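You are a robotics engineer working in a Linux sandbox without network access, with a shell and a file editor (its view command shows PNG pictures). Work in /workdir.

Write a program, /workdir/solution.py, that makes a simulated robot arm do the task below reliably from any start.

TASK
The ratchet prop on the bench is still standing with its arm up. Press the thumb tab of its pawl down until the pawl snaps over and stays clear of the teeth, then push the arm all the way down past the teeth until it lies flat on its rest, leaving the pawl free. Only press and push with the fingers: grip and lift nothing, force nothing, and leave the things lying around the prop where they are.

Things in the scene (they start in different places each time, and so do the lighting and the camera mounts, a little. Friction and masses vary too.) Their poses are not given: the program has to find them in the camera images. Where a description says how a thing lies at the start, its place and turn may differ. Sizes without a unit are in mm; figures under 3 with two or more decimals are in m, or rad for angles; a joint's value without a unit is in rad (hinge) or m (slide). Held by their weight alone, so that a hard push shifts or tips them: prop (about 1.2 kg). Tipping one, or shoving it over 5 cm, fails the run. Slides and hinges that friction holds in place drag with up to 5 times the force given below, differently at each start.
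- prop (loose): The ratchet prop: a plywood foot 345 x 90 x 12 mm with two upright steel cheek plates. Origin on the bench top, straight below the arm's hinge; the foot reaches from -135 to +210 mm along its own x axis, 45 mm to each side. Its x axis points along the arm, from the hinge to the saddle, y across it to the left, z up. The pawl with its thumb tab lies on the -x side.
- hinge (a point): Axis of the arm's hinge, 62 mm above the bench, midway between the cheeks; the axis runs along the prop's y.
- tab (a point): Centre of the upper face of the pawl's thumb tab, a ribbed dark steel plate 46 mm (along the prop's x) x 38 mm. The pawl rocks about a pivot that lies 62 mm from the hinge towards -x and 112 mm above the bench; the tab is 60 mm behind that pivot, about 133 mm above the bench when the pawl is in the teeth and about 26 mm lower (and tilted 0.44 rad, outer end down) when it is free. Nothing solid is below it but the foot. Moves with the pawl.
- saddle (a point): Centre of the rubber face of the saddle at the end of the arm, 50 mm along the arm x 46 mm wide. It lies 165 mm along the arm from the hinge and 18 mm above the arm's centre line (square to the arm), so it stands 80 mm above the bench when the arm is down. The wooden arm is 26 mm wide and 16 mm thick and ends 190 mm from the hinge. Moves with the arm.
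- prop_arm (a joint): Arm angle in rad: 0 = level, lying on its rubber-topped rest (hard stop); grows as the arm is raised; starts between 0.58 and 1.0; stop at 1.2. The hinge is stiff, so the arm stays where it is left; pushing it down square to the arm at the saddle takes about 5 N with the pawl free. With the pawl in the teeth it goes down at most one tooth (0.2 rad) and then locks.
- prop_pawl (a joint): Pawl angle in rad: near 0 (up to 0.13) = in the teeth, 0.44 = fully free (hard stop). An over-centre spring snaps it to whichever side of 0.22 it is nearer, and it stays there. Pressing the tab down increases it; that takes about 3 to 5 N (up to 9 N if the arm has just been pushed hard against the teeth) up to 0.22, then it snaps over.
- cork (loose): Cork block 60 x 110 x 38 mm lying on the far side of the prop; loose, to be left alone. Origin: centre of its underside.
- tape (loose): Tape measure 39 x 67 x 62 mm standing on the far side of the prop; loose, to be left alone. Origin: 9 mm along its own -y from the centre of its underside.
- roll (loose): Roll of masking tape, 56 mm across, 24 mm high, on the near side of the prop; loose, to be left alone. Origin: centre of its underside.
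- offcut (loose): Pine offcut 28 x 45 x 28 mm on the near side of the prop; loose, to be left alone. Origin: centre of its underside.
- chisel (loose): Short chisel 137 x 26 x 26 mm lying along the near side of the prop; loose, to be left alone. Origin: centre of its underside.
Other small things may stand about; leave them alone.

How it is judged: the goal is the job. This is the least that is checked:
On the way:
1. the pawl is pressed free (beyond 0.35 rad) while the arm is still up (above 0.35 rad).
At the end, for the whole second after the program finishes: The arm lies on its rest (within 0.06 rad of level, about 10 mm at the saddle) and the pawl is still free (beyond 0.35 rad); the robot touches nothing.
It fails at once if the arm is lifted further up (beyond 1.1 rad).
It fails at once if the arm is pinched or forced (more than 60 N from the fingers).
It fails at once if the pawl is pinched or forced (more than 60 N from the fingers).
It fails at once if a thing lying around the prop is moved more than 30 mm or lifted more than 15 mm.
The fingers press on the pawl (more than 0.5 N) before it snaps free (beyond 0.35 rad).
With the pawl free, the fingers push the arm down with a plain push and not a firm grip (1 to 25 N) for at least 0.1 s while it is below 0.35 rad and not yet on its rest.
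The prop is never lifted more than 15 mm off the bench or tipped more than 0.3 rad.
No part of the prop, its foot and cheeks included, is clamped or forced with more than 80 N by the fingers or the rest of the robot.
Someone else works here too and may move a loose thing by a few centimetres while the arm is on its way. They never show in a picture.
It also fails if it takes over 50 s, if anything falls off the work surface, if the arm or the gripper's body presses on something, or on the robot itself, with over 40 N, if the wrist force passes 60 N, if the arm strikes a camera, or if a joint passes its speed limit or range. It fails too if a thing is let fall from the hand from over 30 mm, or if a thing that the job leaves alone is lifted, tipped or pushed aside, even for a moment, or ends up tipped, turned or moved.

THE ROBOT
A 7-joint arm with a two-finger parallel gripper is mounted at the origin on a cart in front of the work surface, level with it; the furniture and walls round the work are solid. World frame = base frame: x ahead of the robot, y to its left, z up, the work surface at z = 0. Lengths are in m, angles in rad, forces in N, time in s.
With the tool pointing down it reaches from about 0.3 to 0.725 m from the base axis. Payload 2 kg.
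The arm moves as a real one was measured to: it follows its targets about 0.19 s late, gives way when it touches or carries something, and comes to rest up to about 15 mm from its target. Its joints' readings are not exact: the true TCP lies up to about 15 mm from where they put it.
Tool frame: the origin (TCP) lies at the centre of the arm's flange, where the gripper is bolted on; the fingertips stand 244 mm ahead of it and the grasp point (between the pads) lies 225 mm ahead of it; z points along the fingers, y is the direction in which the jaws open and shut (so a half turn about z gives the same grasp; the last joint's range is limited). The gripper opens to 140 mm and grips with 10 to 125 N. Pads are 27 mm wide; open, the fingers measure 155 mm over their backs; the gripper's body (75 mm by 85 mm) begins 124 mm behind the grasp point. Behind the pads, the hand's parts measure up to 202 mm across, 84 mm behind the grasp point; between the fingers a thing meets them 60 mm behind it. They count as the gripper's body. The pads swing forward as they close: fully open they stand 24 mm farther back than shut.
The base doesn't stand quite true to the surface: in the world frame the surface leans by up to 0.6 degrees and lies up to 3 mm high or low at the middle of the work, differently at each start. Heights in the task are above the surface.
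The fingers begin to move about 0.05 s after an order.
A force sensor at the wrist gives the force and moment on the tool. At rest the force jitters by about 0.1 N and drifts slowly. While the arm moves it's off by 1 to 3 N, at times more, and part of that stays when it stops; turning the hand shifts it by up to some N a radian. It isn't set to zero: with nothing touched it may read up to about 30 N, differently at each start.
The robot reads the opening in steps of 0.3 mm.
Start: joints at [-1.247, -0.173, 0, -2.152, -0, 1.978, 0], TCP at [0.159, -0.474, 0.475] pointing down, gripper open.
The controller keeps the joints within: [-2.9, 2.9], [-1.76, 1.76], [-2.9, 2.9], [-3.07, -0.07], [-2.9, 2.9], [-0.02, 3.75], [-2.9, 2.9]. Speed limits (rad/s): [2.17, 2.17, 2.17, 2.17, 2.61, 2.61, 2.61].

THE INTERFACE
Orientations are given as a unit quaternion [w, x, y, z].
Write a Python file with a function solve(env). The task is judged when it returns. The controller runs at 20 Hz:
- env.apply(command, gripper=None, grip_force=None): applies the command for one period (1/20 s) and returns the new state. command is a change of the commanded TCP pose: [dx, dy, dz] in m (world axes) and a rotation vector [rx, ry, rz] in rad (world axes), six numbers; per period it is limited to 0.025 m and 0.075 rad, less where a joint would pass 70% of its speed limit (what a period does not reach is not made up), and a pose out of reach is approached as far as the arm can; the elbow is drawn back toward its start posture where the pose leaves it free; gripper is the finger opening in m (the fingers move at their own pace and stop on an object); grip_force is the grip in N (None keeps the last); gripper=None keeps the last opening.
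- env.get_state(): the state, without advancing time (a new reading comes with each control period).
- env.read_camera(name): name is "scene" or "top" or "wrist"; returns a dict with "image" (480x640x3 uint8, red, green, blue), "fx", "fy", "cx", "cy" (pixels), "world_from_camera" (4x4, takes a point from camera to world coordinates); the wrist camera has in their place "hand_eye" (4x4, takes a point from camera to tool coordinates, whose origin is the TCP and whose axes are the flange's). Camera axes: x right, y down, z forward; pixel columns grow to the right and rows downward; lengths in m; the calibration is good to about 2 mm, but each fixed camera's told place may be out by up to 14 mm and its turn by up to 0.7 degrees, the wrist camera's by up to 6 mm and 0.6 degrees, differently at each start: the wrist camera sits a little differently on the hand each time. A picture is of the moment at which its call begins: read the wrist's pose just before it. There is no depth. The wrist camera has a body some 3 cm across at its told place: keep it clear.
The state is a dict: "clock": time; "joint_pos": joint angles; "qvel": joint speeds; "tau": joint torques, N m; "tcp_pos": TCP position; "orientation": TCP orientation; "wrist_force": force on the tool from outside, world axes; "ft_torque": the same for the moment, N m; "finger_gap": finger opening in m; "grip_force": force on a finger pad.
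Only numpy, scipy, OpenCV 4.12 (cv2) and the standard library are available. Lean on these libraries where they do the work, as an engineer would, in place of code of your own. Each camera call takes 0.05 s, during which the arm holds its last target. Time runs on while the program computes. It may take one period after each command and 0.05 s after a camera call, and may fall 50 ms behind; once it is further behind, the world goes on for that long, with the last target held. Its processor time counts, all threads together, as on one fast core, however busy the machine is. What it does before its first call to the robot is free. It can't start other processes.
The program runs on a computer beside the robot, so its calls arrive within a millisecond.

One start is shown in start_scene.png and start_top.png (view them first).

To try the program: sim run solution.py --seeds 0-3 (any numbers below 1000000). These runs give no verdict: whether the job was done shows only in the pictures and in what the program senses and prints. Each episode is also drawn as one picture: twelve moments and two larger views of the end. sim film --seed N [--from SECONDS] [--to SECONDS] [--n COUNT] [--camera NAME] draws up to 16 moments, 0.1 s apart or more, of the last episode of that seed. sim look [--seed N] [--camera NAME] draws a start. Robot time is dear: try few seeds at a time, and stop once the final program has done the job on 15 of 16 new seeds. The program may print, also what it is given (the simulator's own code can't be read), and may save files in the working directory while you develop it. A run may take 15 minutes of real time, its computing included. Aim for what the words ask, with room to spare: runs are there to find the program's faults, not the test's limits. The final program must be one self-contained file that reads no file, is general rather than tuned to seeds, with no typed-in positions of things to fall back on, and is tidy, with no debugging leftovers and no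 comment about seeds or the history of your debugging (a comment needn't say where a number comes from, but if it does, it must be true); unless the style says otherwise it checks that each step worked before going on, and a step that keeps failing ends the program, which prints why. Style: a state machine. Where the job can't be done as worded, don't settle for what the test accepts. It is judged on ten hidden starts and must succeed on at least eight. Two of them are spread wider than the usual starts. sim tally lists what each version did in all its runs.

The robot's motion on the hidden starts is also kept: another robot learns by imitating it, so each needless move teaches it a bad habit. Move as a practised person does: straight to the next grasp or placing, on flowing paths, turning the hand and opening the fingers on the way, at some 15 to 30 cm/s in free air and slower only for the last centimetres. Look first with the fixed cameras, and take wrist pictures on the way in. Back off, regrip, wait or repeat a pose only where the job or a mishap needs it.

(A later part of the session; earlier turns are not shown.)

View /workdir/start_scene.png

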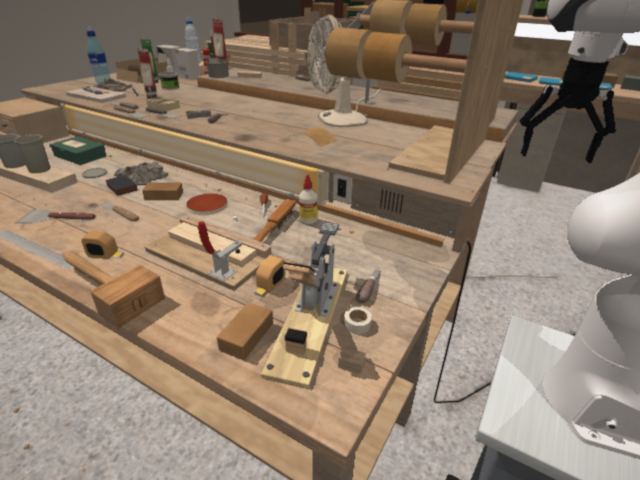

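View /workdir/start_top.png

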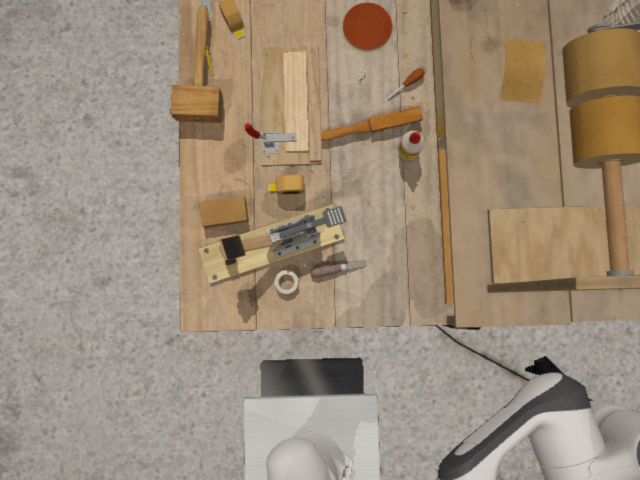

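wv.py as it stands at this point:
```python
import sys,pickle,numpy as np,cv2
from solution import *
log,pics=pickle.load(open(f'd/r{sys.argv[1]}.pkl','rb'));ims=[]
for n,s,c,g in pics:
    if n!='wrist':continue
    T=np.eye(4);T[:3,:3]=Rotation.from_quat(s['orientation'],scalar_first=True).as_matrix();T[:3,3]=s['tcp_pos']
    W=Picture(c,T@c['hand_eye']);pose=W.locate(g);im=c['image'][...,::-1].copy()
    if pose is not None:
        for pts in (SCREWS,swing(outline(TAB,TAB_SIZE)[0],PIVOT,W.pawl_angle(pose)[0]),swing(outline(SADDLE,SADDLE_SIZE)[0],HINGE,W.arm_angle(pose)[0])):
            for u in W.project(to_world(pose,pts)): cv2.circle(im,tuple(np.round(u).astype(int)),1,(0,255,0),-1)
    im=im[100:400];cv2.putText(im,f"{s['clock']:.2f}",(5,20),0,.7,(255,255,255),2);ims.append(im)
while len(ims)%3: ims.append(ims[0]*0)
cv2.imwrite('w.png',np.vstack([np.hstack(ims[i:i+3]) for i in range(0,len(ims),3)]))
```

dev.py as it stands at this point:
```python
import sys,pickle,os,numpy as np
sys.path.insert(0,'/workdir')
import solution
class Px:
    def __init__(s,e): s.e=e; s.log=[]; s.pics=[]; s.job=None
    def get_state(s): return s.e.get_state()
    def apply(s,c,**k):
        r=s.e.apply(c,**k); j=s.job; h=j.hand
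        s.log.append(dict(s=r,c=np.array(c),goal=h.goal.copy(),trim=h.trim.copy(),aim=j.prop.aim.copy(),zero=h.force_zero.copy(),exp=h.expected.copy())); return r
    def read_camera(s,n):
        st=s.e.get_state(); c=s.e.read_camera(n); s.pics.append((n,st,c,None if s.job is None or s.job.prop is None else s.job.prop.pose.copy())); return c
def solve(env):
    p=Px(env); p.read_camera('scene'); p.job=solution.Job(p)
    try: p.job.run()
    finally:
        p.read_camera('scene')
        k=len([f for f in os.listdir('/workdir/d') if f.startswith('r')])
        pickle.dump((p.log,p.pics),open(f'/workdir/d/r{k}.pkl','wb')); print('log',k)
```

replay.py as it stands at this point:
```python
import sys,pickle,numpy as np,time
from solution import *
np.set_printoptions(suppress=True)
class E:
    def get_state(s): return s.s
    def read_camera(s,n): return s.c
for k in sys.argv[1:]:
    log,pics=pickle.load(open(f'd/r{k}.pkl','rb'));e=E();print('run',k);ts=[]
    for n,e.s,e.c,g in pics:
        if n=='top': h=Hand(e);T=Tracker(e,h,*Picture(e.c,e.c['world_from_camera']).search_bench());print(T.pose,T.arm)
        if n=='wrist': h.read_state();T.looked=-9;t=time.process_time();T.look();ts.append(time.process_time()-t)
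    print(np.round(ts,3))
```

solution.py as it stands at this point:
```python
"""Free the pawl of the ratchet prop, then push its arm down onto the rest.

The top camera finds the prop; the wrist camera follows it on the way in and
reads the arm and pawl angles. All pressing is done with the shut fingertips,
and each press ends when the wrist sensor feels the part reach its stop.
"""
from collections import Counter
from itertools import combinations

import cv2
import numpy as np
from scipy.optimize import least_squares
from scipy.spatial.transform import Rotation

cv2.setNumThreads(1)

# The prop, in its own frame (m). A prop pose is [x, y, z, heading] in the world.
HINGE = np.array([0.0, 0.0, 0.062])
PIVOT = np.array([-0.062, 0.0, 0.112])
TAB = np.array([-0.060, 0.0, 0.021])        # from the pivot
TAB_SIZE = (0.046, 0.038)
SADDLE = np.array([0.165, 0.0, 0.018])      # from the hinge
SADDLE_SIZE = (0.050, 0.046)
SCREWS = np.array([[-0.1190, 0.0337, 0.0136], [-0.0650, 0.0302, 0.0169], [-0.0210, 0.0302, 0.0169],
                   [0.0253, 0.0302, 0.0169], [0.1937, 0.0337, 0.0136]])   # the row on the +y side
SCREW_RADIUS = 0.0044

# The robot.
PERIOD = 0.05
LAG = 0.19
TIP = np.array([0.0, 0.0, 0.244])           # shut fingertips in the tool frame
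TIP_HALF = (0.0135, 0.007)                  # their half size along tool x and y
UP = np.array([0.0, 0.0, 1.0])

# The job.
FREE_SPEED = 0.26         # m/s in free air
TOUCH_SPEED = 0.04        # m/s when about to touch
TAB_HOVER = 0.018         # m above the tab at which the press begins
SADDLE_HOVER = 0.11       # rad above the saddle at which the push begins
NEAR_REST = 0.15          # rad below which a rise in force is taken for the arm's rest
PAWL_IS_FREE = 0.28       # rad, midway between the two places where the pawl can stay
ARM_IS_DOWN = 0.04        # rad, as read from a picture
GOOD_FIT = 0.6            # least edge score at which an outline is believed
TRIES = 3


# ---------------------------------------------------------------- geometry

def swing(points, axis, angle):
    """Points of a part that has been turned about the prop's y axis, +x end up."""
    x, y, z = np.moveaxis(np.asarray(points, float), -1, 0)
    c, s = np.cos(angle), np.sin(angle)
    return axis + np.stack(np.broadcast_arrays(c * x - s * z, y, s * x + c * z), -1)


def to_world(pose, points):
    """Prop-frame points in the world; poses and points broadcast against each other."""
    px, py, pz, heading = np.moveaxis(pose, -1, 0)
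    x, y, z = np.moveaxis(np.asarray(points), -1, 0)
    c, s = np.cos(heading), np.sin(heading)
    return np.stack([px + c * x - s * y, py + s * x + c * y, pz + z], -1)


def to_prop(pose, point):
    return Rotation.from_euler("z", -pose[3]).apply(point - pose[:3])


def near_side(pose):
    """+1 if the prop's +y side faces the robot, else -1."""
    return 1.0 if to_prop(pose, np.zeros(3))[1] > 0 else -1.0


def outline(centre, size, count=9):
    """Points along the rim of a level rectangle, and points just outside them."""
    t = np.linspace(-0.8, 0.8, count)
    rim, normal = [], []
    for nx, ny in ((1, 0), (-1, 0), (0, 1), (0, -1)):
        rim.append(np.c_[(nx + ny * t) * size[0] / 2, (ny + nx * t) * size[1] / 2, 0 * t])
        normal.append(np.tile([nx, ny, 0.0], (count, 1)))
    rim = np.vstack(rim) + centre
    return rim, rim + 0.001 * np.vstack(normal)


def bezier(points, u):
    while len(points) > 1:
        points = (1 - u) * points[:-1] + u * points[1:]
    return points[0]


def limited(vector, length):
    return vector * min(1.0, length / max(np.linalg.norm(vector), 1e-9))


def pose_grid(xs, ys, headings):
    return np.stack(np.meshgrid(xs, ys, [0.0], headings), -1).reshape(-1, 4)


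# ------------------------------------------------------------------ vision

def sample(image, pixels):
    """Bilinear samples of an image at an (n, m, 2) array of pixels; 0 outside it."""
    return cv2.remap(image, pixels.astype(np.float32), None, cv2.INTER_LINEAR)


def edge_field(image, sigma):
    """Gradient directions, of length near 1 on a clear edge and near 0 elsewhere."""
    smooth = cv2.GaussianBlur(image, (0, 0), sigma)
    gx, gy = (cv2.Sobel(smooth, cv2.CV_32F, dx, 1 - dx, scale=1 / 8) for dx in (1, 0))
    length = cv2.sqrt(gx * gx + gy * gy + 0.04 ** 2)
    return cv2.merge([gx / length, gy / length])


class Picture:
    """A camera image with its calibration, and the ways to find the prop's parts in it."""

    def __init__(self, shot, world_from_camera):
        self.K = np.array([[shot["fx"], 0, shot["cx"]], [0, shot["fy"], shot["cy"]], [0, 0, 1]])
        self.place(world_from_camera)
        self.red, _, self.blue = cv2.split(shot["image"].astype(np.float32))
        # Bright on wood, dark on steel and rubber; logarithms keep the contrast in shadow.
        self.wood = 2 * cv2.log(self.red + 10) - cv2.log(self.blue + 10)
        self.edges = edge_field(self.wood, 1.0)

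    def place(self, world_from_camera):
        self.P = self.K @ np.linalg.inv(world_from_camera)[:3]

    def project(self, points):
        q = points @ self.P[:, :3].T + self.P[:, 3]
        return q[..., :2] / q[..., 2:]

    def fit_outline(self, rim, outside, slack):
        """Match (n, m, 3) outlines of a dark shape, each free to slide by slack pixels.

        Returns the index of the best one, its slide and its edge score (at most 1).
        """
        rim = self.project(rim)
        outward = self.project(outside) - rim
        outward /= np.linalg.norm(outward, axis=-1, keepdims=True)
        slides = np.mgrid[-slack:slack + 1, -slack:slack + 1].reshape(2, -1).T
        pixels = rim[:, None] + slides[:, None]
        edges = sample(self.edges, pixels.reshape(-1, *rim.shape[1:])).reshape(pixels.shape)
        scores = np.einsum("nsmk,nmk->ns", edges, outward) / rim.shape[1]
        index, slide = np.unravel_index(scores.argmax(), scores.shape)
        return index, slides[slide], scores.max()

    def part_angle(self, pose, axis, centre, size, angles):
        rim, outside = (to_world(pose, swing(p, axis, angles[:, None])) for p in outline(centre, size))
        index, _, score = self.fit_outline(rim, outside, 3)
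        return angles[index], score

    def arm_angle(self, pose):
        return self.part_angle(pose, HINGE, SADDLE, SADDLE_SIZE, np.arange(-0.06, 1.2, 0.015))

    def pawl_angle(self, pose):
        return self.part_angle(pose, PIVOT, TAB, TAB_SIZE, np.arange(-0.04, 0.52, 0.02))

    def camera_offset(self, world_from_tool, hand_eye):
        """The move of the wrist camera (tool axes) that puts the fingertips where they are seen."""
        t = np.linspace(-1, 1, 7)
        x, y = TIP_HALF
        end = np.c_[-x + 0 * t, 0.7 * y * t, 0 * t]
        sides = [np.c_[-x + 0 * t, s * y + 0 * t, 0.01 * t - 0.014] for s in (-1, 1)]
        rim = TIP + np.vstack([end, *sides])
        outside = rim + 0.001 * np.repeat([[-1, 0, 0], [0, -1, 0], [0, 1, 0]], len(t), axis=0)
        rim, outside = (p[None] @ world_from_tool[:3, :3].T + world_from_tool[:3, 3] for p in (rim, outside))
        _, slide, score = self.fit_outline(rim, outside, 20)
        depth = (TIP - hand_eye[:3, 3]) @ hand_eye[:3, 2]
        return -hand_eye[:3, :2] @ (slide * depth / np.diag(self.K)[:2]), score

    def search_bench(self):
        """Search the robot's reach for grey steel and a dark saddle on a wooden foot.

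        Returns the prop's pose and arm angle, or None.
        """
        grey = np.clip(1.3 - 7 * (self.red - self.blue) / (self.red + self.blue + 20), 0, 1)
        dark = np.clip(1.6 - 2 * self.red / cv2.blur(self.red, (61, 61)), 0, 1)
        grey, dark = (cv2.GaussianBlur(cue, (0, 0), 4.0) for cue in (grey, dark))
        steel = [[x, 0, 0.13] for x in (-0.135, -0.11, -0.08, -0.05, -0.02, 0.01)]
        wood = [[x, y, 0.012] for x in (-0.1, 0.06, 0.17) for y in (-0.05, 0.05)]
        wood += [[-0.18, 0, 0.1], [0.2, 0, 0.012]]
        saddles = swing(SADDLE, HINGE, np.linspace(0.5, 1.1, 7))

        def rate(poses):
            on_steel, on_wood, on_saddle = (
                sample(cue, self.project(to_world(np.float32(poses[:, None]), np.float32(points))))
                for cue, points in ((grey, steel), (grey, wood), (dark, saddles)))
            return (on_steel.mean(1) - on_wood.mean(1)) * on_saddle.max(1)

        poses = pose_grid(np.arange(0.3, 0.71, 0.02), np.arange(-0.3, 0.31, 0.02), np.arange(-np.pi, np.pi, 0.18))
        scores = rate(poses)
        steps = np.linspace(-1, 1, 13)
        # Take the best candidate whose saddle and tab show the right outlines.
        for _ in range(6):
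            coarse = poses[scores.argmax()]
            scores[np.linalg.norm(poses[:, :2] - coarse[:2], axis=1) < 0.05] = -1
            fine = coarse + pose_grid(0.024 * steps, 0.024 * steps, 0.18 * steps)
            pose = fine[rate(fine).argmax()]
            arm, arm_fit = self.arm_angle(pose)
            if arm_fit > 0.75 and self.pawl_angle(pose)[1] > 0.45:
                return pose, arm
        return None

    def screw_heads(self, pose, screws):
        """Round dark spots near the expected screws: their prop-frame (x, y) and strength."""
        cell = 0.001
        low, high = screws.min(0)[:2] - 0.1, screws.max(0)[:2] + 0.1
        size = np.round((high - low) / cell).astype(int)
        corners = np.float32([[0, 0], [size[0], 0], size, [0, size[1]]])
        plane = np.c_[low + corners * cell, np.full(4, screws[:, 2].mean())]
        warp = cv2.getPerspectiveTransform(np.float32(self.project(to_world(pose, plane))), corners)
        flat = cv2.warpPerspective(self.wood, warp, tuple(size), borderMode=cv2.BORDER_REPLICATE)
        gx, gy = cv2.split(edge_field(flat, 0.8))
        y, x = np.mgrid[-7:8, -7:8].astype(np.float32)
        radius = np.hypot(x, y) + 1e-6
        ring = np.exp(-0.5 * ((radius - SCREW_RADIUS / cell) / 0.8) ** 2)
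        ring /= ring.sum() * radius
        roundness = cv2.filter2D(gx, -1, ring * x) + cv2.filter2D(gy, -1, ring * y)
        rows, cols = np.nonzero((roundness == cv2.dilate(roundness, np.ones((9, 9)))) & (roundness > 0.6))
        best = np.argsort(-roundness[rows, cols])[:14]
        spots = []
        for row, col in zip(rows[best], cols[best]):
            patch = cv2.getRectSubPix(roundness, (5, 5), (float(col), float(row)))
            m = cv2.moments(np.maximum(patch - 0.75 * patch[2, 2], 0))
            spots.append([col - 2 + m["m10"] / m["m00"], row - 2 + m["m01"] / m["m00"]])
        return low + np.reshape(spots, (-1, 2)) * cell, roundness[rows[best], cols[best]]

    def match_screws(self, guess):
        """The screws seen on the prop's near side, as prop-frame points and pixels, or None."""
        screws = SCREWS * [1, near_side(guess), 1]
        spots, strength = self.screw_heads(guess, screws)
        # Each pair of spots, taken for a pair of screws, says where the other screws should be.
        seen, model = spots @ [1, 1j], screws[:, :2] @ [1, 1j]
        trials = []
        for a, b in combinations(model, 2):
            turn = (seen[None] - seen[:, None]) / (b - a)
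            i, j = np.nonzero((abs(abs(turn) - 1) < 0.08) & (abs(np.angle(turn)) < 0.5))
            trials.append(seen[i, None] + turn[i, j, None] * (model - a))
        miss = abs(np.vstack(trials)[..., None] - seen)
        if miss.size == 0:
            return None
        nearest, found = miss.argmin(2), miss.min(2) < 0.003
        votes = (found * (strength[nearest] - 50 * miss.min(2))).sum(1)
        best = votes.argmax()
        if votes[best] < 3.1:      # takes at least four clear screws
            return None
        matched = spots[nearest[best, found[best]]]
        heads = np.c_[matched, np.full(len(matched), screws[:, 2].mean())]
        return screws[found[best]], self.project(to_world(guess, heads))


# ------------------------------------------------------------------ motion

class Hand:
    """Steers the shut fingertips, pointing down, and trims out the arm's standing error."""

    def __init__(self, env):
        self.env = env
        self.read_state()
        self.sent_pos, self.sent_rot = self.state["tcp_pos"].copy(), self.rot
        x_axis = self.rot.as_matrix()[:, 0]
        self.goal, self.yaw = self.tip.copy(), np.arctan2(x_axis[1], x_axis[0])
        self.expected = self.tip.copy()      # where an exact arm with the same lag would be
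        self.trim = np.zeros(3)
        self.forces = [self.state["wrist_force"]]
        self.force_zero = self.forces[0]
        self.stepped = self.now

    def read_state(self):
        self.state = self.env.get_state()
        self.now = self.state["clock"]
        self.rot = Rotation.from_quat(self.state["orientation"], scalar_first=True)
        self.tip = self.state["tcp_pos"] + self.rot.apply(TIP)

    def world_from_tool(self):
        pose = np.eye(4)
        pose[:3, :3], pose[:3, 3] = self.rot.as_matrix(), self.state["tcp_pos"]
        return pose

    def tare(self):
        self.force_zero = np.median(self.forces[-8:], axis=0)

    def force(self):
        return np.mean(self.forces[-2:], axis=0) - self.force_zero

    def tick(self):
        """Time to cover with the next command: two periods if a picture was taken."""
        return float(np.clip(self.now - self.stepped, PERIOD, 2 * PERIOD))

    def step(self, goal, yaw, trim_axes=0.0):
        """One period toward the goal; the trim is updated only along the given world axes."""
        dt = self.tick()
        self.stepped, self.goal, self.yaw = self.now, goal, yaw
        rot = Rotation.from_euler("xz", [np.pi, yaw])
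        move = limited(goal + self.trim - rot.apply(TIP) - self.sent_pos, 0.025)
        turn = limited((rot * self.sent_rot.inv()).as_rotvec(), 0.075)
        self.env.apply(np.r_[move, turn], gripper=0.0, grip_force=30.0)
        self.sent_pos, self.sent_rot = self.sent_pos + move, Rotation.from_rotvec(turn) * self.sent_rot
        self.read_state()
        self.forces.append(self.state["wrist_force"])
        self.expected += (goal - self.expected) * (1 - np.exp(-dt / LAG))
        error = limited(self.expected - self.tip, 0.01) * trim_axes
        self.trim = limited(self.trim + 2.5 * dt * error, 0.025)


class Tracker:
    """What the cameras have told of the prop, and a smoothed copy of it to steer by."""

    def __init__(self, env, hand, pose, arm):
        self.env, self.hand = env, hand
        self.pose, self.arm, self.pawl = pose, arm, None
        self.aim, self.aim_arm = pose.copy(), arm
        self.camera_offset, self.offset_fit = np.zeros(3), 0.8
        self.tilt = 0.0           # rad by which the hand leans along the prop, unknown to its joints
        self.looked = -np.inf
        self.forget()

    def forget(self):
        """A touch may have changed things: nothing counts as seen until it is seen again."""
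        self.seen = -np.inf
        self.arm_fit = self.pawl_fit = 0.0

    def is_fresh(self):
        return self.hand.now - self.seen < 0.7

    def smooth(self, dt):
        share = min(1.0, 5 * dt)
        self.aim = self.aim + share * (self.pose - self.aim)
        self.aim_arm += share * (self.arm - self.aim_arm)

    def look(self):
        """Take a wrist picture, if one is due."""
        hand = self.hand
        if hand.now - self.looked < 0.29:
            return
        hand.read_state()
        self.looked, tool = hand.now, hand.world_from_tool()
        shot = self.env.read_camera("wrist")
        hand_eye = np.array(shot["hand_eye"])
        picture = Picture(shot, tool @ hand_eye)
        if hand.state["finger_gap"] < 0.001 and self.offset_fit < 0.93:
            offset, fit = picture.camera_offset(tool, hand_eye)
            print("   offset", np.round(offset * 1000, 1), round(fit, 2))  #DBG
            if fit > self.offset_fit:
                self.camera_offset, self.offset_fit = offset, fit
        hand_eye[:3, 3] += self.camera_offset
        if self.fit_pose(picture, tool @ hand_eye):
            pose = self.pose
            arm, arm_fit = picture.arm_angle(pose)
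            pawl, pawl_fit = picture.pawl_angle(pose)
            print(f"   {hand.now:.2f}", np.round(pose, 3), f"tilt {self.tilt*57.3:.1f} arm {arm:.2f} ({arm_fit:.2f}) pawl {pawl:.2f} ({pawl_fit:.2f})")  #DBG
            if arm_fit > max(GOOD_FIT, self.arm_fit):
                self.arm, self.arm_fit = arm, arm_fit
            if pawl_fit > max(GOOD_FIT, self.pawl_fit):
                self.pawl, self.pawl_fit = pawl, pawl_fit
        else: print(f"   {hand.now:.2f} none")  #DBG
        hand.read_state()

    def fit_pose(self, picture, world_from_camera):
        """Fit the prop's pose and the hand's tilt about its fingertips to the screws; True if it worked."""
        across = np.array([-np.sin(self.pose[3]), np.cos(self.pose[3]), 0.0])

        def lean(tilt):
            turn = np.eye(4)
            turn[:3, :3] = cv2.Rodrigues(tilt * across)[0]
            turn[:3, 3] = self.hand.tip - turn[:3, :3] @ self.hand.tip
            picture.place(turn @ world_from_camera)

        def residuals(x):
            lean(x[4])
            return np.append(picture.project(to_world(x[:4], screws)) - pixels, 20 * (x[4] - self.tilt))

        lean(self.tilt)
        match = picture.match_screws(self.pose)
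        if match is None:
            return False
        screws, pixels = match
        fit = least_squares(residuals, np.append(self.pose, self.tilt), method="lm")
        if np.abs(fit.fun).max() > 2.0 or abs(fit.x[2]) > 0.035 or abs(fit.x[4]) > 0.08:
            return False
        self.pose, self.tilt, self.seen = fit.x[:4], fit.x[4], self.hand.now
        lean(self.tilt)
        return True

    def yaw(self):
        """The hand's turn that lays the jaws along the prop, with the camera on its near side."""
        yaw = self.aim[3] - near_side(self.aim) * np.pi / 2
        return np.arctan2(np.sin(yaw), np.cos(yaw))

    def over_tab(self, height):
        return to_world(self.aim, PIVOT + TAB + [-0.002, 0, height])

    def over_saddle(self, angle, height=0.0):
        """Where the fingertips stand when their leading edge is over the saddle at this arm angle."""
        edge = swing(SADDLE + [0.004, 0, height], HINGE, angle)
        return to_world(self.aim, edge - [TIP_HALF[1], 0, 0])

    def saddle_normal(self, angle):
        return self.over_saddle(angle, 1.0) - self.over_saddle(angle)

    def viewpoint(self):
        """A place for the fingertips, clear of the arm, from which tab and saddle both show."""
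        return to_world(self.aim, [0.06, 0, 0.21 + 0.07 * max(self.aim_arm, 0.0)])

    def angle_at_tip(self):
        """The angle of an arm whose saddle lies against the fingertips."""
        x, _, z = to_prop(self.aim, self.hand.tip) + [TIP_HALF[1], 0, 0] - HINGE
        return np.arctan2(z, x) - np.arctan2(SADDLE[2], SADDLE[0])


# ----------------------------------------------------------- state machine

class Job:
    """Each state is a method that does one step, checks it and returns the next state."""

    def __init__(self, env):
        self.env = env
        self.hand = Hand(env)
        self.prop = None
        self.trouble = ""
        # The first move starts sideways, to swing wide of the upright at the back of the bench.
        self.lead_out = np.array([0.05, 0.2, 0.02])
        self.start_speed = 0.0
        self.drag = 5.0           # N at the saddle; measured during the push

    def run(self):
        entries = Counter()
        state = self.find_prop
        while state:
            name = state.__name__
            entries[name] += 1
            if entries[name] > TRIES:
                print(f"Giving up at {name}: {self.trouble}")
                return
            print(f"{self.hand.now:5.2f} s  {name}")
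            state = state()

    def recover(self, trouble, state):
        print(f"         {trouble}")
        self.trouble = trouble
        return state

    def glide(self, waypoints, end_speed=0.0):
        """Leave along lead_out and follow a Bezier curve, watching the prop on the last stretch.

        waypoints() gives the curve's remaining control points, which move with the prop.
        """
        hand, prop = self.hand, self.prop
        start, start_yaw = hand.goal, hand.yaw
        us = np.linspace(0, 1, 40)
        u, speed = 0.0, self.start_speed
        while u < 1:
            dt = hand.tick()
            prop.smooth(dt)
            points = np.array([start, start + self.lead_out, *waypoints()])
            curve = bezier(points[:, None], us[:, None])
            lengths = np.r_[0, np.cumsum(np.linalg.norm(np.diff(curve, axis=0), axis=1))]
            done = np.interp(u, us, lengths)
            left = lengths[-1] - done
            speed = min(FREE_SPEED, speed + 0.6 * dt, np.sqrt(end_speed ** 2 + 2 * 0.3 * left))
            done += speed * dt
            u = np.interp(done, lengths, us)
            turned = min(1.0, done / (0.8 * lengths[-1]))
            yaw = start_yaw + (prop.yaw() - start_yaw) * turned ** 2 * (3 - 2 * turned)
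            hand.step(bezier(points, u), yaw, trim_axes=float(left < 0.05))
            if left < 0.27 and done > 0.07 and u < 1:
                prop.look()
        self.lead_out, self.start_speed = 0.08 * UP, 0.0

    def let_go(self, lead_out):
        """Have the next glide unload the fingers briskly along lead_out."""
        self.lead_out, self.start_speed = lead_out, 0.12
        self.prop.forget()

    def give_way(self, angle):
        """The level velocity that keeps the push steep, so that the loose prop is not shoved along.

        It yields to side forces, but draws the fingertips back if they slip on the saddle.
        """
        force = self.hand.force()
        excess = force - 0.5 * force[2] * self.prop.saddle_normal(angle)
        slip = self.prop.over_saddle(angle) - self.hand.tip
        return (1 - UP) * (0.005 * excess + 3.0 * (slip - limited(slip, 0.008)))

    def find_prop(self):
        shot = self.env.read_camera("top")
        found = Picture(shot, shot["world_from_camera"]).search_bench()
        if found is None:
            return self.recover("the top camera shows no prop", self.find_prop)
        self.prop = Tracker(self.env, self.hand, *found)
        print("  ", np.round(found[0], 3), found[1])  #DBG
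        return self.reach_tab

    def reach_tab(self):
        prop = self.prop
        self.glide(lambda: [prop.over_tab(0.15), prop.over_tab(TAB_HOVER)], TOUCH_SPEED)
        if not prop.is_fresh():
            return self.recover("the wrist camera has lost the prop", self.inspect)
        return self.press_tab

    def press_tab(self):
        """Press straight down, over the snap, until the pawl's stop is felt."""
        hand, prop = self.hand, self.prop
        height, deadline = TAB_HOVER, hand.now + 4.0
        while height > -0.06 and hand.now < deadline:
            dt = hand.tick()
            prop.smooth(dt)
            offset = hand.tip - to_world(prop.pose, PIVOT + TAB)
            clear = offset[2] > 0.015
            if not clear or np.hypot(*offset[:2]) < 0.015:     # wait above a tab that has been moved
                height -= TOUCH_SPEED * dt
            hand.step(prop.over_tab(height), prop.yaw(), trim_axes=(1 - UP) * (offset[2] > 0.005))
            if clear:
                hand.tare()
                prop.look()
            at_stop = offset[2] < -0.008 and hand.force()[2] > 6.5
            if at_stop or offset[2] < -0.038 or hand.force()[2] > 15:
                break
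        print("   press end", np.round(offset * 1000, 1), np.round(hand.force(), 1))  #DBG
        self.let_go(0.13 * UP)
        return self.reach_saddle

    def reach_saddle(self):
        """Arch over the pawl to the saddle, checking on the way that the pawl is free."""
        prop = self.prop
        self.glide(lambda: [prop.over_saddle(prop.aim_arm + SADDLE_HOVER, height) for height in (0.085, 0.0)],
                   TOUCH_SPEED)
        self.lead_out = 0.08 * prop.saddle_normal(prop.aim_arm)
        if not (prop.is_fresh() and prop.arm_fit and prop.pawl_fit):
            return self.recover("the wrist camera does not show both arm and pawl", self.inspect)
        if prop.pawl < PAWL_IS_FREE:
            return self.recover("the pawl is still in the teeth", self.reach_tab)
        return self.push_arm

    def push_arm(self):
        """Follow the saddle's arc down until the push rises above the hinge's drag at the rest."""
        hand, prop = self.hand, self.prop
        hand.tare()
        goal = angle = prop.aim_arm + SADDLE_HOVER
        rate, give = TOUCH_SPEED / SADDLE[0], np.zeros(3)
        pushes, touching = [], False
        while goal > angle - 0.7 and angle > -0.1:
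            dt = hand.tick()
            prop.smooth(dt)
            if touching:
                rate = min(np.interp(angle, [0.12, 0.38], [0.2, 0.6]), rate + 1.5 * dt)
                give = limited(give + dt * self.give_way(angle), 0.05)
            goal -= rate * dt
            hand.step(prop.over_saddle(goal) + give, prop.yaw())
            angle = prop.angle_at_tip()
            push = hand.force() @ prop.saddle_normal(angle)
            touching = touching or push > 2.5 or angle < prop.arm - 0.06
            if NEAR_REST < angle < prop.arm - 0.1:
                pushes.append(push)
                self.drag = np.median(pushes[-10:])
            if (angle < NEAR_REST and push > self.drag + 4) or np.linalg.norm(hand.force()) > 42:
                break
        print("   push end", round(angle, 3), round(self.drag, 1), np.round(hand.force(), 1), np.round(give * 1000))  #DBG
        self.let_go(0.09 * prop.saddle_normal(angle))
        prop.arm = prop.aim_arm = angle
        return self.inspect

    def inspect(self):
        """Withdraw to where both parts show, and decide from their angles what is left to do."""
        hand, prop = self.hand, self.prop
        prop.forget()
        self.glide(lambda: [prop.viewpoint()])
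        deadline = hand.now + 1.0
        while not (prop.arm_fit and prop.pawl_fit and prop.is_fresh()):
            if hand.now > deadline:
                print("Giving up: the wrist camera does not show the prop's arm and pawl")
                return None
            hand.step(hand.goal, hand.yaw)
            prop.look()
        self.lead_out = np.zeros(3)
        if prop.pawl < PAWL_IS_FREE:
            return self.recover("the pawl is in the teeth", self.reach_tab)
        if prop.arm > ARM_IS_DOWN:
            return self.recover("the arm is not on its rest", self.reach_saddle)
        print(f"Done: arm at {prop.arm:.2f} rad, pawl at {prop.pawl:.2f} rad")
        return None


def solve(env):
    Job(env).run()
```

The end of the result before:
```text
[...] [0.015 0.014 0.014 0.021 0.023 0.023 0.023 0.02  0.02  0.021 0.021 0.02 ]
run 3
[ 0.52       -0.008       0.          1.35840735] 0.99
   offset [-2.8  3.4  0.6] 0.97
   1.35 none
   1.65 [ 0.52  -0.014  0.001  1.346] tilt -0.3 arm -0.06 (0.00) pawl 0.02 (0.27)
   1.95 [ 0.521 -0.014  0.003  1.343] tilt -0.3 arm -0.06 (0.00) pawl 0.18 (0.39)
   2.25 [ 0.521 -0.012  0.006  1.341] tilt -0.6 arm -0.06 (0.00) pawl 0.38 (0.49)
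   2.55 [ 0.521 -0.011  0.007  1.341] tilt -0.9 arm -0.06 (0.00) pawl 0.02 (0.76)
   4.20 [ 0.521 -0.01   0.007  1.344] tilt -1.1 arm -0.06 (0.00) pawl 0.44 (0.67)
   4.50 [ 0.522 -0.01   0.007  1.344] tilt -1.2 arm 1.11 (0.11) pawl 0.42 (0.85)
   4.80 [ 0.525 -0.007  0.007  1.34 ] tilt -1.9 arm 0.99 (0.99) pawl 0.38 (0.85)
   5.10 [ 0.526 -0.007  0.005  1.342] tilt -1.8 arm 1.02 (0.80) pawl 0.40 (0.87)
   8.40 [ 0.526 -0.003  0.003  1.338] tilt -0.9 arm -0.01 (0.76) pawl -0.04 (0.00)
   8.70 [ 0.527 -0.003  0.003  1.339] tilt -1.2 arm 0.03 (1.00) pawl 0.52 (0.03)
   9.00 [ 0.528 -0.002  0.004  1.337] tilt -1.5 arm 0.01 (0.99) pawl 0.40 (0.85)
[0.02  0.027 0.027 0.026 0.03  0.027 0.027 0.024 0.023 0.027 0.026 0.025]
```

```bash
cd /workdir; python3 - <<'E'
s=open('solution.py').read()
a='''        index, slide = np.unravel_index(scores.argmax(), scores.shape)
        return index, slides[slide], scores.max()
'''
b='''        cost = 0.1 * (slides ** 2).sum(1) / slack ** 2      # among near equals, the shorter slide wins
        index, slide = np.unravel_index((scores - cost).argmax(), scores.shape)
        return index, slides[slide], scores[index, slide]
'''
assert a in s
open('solution.py','w').write(s.replace(a,b))
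E
cat > wv.py <<'E'
import sys,pickle,numpy as np,cv2
import solution
from solution import *
last=[]
class P2(Picture):
    def __init__(s,*a): super().__init__(*a); last.append(s)
solution.Picture=P2
class E:
    def get_state(s): return s.s
    def read_camera(s,n): return s.c
ims=[];t0,t1=float(sys.argv[1]),float(sys.argv[2])
for k in sys.argv[3:]:
  log,pics=pickle.load(open(f'd/r{k}.pkl','rb'));e=E()
  for n,e.s,e.c,g in pics:
    if n=='top': h=Hand(e);T=Tracker(e,h,*Picture(e.c,e.c['world_from_camera']).search_bench())
    if n!='wrist':continue
    h.read_state();T.looked=-9;T.look();W=last[-1];pose=T.pose;im=e.c['image'][...,::-1].copy()
    if not t0<=h.now<=t1: continue
    for pts in (SCREWS,swing(outline(TAB,TAB_SIZE)[0],PIVOT,W.pawl_angle(pose)[0]),swing(outline(SADDLE,SADDLE_SIZE)[0],HINGE,W.arm_angle(pose)[0])):
        for u in W.project(to_world(pose,pts)): cv2.circle(im,tuple(np.round(u).astype(int)),1,(0,255,0) if T.seen==h.now else (0,0,255),-1)
    im=im[100:400];cv2.putText(im,f"r{k} {h.now:.2f}",(5,20),0,.7,(255,255,255),2);ims.append(im)
while len(ims)%3: ims.append(ims[0]*0)
cv2.imwrite('w.png',np.vstack([np.hstack(ims[i:i+3]) for i in range(0,len(ims),3)]))
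E
python3 wv.py 0 2.7 0 1 2 3 | grep -v none
```

View /workdir/w.png

```text
   offset [-4.4  2.3  1. ] 0.97
   1.40 [ 0.491 -0.039 -0.004  1.301] tilt -0.2 arm -0.06 (0.00) pawl 0.08 (0.48)
   1.70 [ 4.930e-01 -3.800e-02 -1.000e-03  1.298e+00] tilt -0.5 arm -0.06 (0.00) pawl 0.04 (0.39)
   2.00 [ 0.494 -0.036 -0.     1.297] tilt -0.7 arm -0.06 (0.00) pawl 0.04 (0.40)
   2.30 [ 4.940e-01 -3.600e-02 -1.000e-03  1.297e+00] tilt -0.9 arm -0.06 (0.00) pawl 0.12 (0.61)
   4.25 [ 4.940e-01 -3.500e-02  1.000e-03  1.301e+00] tilt -1.1 arm -0.06 (0.00) pawl 0.52 (0.80)
   4.55 [ 0.495 -0.034  0.     1.3  ] tilt -1.2 arm 1.17 (0.02) pawl 0.52 (0.86)
   4.85 [ 4.970e-01 -3.200e-02 -1.000e-03  1.296e+00] tilt -1.4 arm 0.82 (0.64) pawl 0.52 (0.89)
   5.15 [ 0.497 -0.032 -0.003  1.296] tilt -1.2 arm 0.84 (0.96) pawl 0.44 (0.76)
   5.45 [ 0.498 -0.032 -0.006  1.295] tilt -1.2 arm 0.84 (0.72) pawl 0.42 (0.85)
   9.45 [ 0.499 -0.029 -0.006  1.264] tilt -0.3 arm 0.00 (0.78) pawl -0.04 (0.00)
   9.75 [ 0.5   -0.03  -0.007  1.262] tilt -0.5 arm 0.01 (0.86) pawl -0.04 (0.00)
   10.00 [ 0.501 -0.03  -0.007  1.261] tilt -0.5 arm 0.00 (0.96) pawl -0.04 (0.00)
   offset [ 3.8  2.8 -0.9] 0.97
   2.35 [ 0.552  0.058 -0.002  1.75 ] tilt -1.2 arm 0.92 (0.19) pawl 0.40 (0.20)
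   2.65 [5.520e-01 5.800e-02 1.000e-03 1.754e+00] tilt -1.2 arm 1.02 (0.06) pawl 0.04 (0.44)
   3.00 [ 0.552  0.058 -0.002  1.754] tilt -1.0 arm -0.06 (0.00) pawl 0.06 (0.65)
   4.30 [ 0.553  0.058 -0.002  1.759] tilt -0.6 arm -0.06 (0.00) pawl 0.44 (0.74)
   4.60 [ 0.553  0.058 -0.002  1.758] tilt -0.8 arm 0.00 (0.02) pawl 0.44 (0.88)
   4.90 [ 0.553  0.063 -0.002  1.754] tilt -1.9 arm 0.79 (0.98) pawl 0.44 (0.90)
   5.20 [ 0.554  0.062 -0.003  1.754] tilt -1.6 arm 0.78 (0.93) pawl 0.42 (0.88)
   8.05 [ 0.553  0.061 -0.005  1.758] tilt -0.9 arm 0.00 (0.75) pawl -0.04 (0.00)
   8.35 [ 0.554  0.061 -0.005  1.756] tilt -0.8 arm 0.00 (0.99) pawl 0.50 (0.28)
   8.65 [ 0.554  0.062 -0.004  1.755] tilt -1.2 arm 0.00 (0.99) pawl 0.50 (0.85)
   offset [ 1.6  1.1 -0.4] 0.97
   2.30 [ 5.320e-01 -7.900e-02  1.000e-03  1.902e+00] tilt -2.0 arm 0.75 (0.39) pawl 0.02 (0.38)
   2.60 [ 0.532 -0.078  0.003  1.907] tilt -2.4 arm -0.06 (0.00) pawl 0.04 (0.63)
   4.05 [ 0.532 -0.079  0.003  1.907] tilt -2.3 arm -0.06 (0.00) pawl 0.44 (0.66)
   4.35 [ 5.330e-01 -7.900e-02  1.000e-03  1.907e+00] tilt -1.8 arm 1.08 (0.04) pawl 0.48 (0.86)
   4.65 [ 0.533 -0.077  0.     1.905] tilt -2.2 arm 0.75 (0.98) pawl 0.44 (0.86)
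   4.95 [ 0.535 -0.077 -0.002  1.905] tilt -2.1 arm 0.75 (0.99) pawl 0.42 (0.86)
   7.75 [ 0.537 -0.076 -0.004  1.907] tilt -1.7 arm -0.01 (0.58) pawl -0.04 (0.00)
   8.05 [ 0.537 -0.077 -0.004  1.907] tilt -1.7 arm 0.00 (0.99) pawl 0.50 (0.20)
   8.35 [ 0.536 -0.076 -0.003  1.906] tilt -2.0 arm 0.00 (0.99) pawl 0.50 (0.81)
   offset [-2.8  3.4  0.6] 0.97
   1.65 [ 5.200e-01 -1.400e-02  1.000e-03  1.346e+00] tilt -0.3 arm -0.06 (0.00) pawl 0.00 (0.25)
   1.95 [ 0.521 -0.014  0.003  1.343] tilt -0.3 arm -0.06 (0.00) pawl 0.12 (0.36)
   2.25 [ 0.521 -0.012  0.006  1.341] tilt -0.6 arm -0.06 (0.00) pawl 0.32 (0.46)
   2.55 [ 0.521 -0.011  0.007  1.341] tilt -0.9 arm -0.06 (0.00) pawl 0.02 (0.75)
   4.20 [ 0.521 -0.01   0.007  1.344] tilt -1.1 arm -0.06 (0.00) pawl 0.44 (0.66)
   4.50 [ 0.522 -0.01   0.007  1.344] tilt -1.2 arm 1.14 (0.09) pawl 0.44 (0.83)
   4.80 [ 0.525 -0.007  0.007  1.34 ] tilt -1.9 arm 1.00 (0.96) pawl 0.44 (0.84)
   5.10 [ 0.526 -0.007  0.005  1.342] tilt -1.8 arm 1.00 (0.80) pawl 0.44 (0.84)
   8.40 [ 0.526 -0.003  0.003  1.338] tilt -0.9 arm 0.00 (0.72) pawl -0.04 (0.00)
   8.70 [ 0.527 -0.003  0.003  1.339] tilt -1.2 arm 0.00 (0.99) pawl 0.52 (0.00)
   9.00 [ 0.528 -0.002  0.004  1.337] tilt -1.5 arm 0.00 (0.99) pawl 0.50 (0.83)
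```

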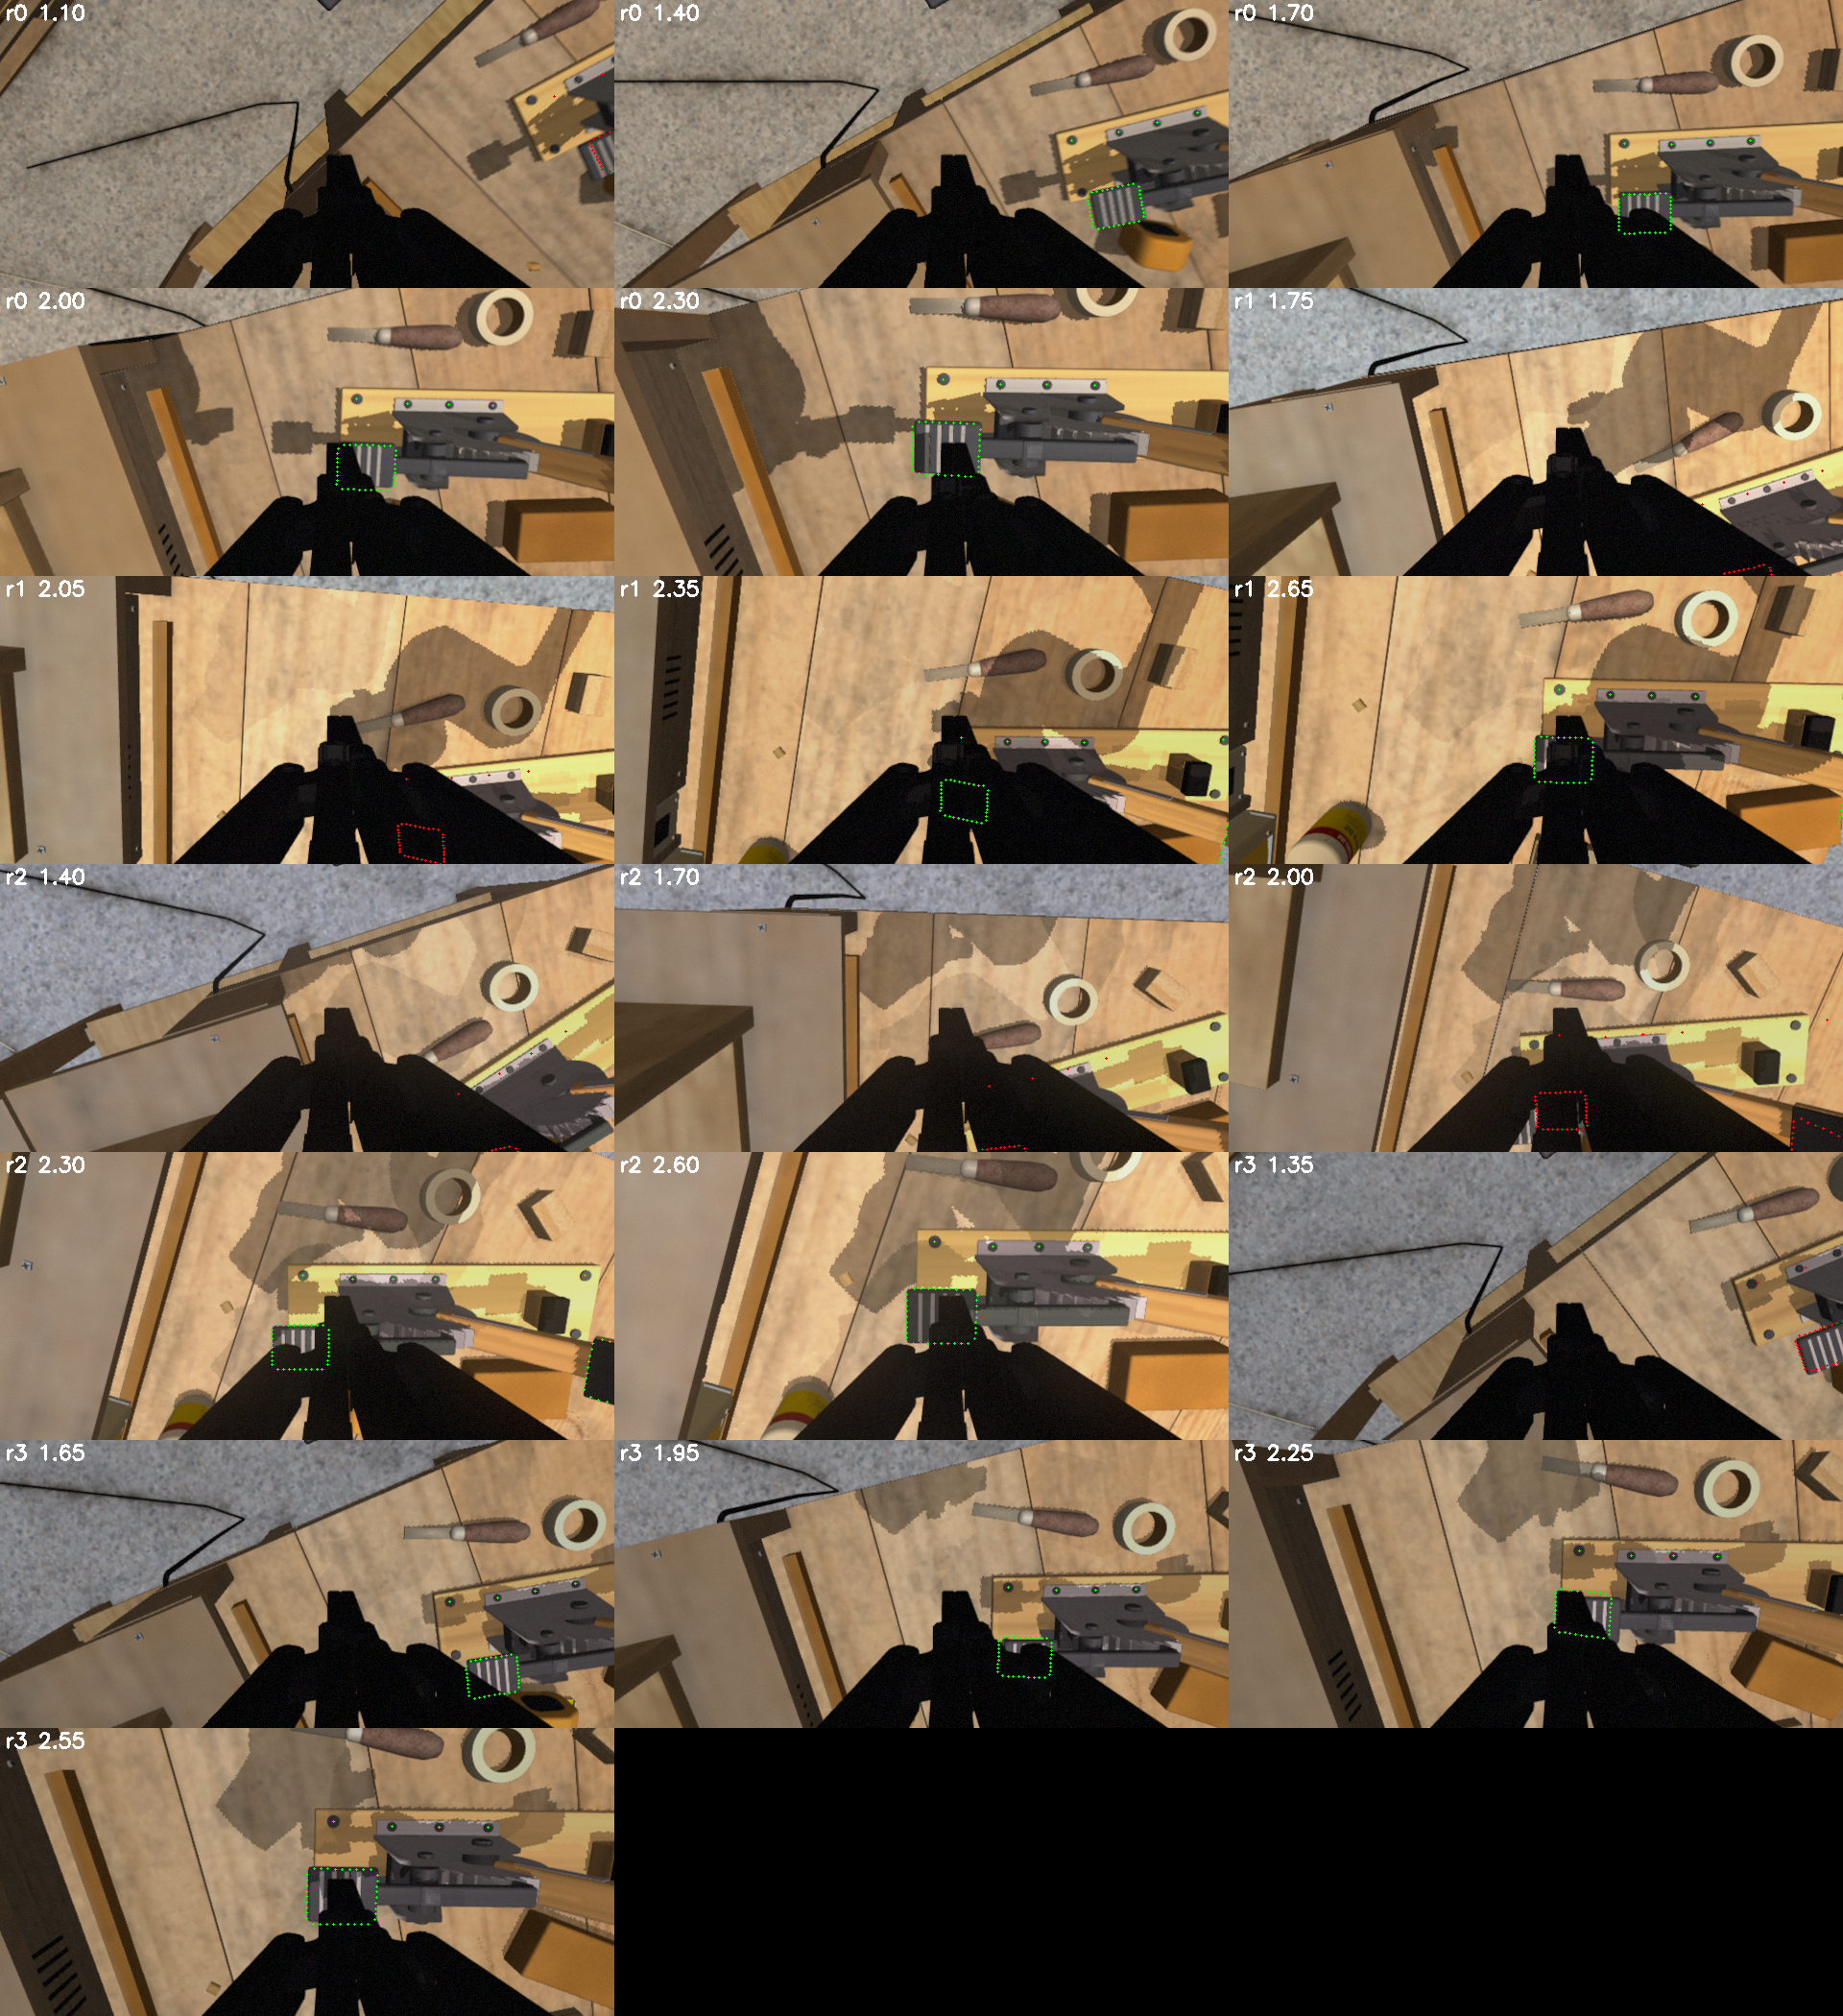

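```bash
cd /workdir; sed -i 's/^import solution/import solution\nnp.set_printoptions(suppress=True)/' dev.py; sim run dev.py --seeds 6-9
```

```text
seed 6: ran (10.7 s)
  peaks (forces smoothed over 0.04 s; joint_speed as a share of its limit): {'wrist_N': 12.63, 'joint_speed': 0.24}
  printed:
     0.05 s  find_prop
       [ 0.52  -0.008  0.     1.358] 0.9749999999999999
     0.05 s  reach_tab
       offset [-2.8  3.4  0.6] 0.97
       1.35 none
       1.65 [ 0.52  -0.014  0.002  1.345] tilt -0.4 arm -0.06 (0.00) pawl -0.02 (0.28)
       1.95 [ 0.521 -0.013  0.004  1.343] tilt -0.4 arm -0.06 (0.00) pawl 0.10 (0.35)
       2.25 [ 0.521 -0.012  0.006  1.34 ] tilt -0.7 arm -0.06 (0.00) pawl 0.24 (0.51)
       2.55 [ 0.521 -0.011  0.006  1.341] tilt -0.8 arm -0.06 (0.00) pawl 0.00 (0.75)
     2.65 s  press_tab
       press end [  1.2  -3.3 -26.4] [-2.5  1.1  9. ]
     4.00 s  reach_saddle
       4.35 [ 0.521 -0.01   0.007  1.345] tilt -1.0 arm -0.06 (0.00) pawl 0.42 (0.71)
       4.65 [ 0.522 -0.01   0.007  1.342] tilt -1.0 arm 1.14 (0.11) pawl 0.46 (0.83)
       4.95 [ 0.525 -0.007  0.007  1.339] tilt -2.0 arm 1.00 (0.97) pawl 0.42 (0.86)
       5.25 [ 0.526 -0.007  0.005  1.341] tilt -1.7 arm 1.00 (0.92) pawl 0.44 (0.85)
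     5.35 s  push_arm
       push end -0.008 6.9 [-1.5  0.1 11.1] [-12.  -7.   0.]
     8.30 s  inspect
       8.65 [ 0.524 -0.006  0.003  1.342] tilt -0.9 arm 0.01 (0.76) pawl -0.04 (0.00)
       8.95 [ 0.526 -0.006  0.002  1.342] tilt -1.3 arm 0.00 (0.86) pawl -0.04 (0.00)
       9.25 [ 0.527 -0.005  0.002  1.341] tilt -1.8 arm 0.01 (0.99) pawl 0.50 (0.83)
    Done: arm at 0.01 rad, pawl at 0.50 rad
    log 4
seed 7: ran (9.95 s)
  peaks (forces smoothed over 0.04 s; joint_speed as a share of its limit): {'wrist_N': 12.54, 'joint_speed': 0.29}
  printed:
     0.05 s  find_prop
       [0.508 0.084 0.    1.028] 0.81
     0.05 s  reach_tab
       offset [-1.7 -0.   0.4] 0.98
       1.50 none
       1.80 [0.506 0.066 0.    1.028] tilt -0.2 arm -0.06 (0.00) pawl 0.14 (0.48)
       2.10 [0.507 0.067 0.002 1.027] tilt -0.2 arm -0.06 (0.00) pawl 0.10 (0.68)
       2.40 [0.508 0.068 0.004 1.025] tilt -0.3 arm -0.06 (0.00) pawl 0.10 (0.90)
       2.70 [0.509 0.071 0.004 1.031] tilt -0.7 arm -0.06 (0.00) pawl 0.16 (0.71)
     2.80 s  press_tab
       press end [ -1.8  -3.1 -23.7] [-1.5  0.4  6.9]
     4.05 s  reach_saddle
       4.40 [0.508 0.071 0.004 1.03 ] tilt -0.3 arm -0.06 (0.00) pawl 0.48 (0.64)
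       4.70 [0.51  0.071 0.004 1.029] tilt -0.7 arm 0.75 (0.15) pawl 0.48 (0.85)
       5.00 [0.512 0.07  0.002 1.027] tilt -0.4 arm 0.68 (0.92) pawl 0.42 (0.88)
       5.30 [0.512 0.07  0.002 1.027] tilt -0.2 arm 0.69 (0.95) pawl 0.52 (0.82)
     5.50 s  push_arm
       push end 0.024 6.5 [-2.8 -0.8 10.7] [-13.  -5.   0.]
     7.55 s  inspect
       7.90 [ 0.511  0.073 -0.     1.023] tilt -0.1 arm -0.01 (0.82) pawl -0.04 (0.00)
       8.20 [ 0.512  0.072 -0.     1.022] tilt 0.1 arm -0.01 (0.99) pawl -0.04 (0.00)
       8.50 [ 0.513  0.072 -0.     1.022] tilt -0.2 arm 0.00 (0.99) pawl 0.48 (0.84)
    Done: arm at -0.01 rad, pawl at 0.48 rad
    log 5
seed 8: ran (10.5 s)
  peaks (forces smoothed over 0.04 s; joint_speed as a share of its limit): {'wrist_N': 14.74, 'joint_speed': 0.26}
  printed:
     0.05 s  find_prop
       [0.5   0.084 0.    1.628] 0.99
     0.05 s  reach_tab
       offset [-2.8 -0.   0.6] 0.97
       1.60 none
       1.90 [ 0.506  0.074 -0.003  1.611] tilt -0.1 arm -0.06 (0.00) pawl 0.44 (0.28)
       2.20 [ 0.507  0.075 -0.     1.606] tilt -0.3 arm -0.06 (0.00) pawl 0.44 (0.36)
       2.50 [ 0.507  0.076 -0.     1.604] tilt -0.4 arm 1.15 (0.01) pawl 0.52 (0.50)
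       2.80 [ 0.507  0.077 -0.001  1.603] tilt -0.4 arm -0.06 (0.00) pawl -0.02 (0.69)
     2.90 s  press_tab
       press end [  2.1  -4.  -20.3] [-2.2  0.1  7.5]
     4.10 s  reach_saddle
       4.45 [0.506 0.078 0.001 1.606] tilt -0.5 arm -0.06 (0.00) pawl 0.44 (0.69)
       4.75 [0.507 0.079 0.002 1.603] tilt -0.9 arm 1.14 (0.16) pawl 0.44 (0.88)
       5.05 [ 0.508  0.08  -0.001  1.601] tilt -0.9 arm 0.93 (0.97) pawl 0.42 (0.86)
       5.35 [ 0.508  0.084 -0.001  1.6  ] tilt -1.6 arm 0.96 (0.96) pawl 0.44 (0.87)
     5.45 s  push_arm
       push end 0.016 6.0 [-3.9 -2.7 13.1] [ -5. -11.   0.]
     8.10 s  inspect
       8.45 [ 0.507  0.081 -0.004  1.603] tilt -0.9 arm 0.00 (0.76) pawl -0.04 (0.00)
       8.75 [ 0.508  0.082 -0.004  1.601] tilt -1.4 arm 0.00 (0.99) pawl -0.04 (0.00)
       9.05 [ 0.508  0.082 -0.003  1.601] tilt -1.4 arm 0.00 (0.99) pawl 0.50 (0.81)
    Done: arm at 0.00 rad, pawl at 0.50 rad
    log 6
seed 9: ran (10.7 s)
  peaks (forces smoothed over 0.04 s; joint_speed as a share of its limit): {'wrist_N': 13.33, 'joint_speed': 0.25}
  printed:
     0.05 s  find_prop
       [0.52  0.012 0.    1.658] 0.8999999999999999
     0.05 s  reach_tab
       offset [-0.6  4.   0.1] 0.94
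       1.50 [ 0.505 -0.002 -0.005  1.671] tilt -0.1 arm -0.06 (0.00) pawl 0.04 (0.48)
       1.80 [ 0.505 -0.002 -0.002  1.667] tilt -0.3 arm -0.06 (0.00) pawl 0.06 (0.27)
       2.10 [ 0.508 -0.002 -0.003  1.66 ] tilt -0.3 arm 1.17 (0.08) pawl 0.08 (0.18)
       2.40 [ 0.508 -0.001 -0.     1.658] tilt -0.5 arm 1.15 (0.09) pawl 0.04 (0.42)
     2.70 s  press_tab
       2.75 [0.507 0.    0.002 1.656] tilt -1.0 arm -0.06 (0.00) pawl 0.04 (0.64)
       press end [  3.5  -4.4 -25.5] [-3.   0.5  7.7]
     4.00 s  reach_saddle
       4.35 [0.507 0.001 0.004 1.659] tilt -1.4 arm -0.06 (0.00) pawl 0.44 (0.63)
       4.65 [0.508 0.002 0.004 1.657] tilt -1.4 arm 1.11 (0.03) pawl 0.46 (0.85)
       4.95 [0.508 0.005 0.003 1.655] tilt -1.8 arm 0.93 (0.96) pawl 0.44 (0.87)
       5.25 [0.509 0.006 0.    1.655] tilt -1.8 arm 0.93 (0.97) pawl 0.44 (0.87)
     5.40 s  push_arm
       push end 0.001 5.6 [-2.2 -0.7 11.2] [-6. -7.  0.]
     8.30 s  inspect
       8.65 [ 0.511  0.007 -0.004  1.655] tilt -1.5 arm 0.00 (0.73) pawl -0.04 (0.00)
       8.95 [ 0.511  0.007 -0.002  1.654] tilt -1.7 arm 0.01 (0.91) pawl -0.04 (0.00)
       9.25 [ 0.51   0.008 -0.001  1.653] tilt -1.7 arm 0.00 (0.98) pawl 0.42 (0.84)
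    Done: arm at 0.00 rad, pawl at 0.42 rad
    log 7
seed 6 drawn, picture: /workdir/pics/film_19_6.png
seed 7 drawn, picture: /workdir/pics/film_19_7.png
seed 8 drawn, picture: /workdir/pics/film_19_8.png
seed 9 drawn, picture: /workdir/pics/film_19_9.png
4 run
```

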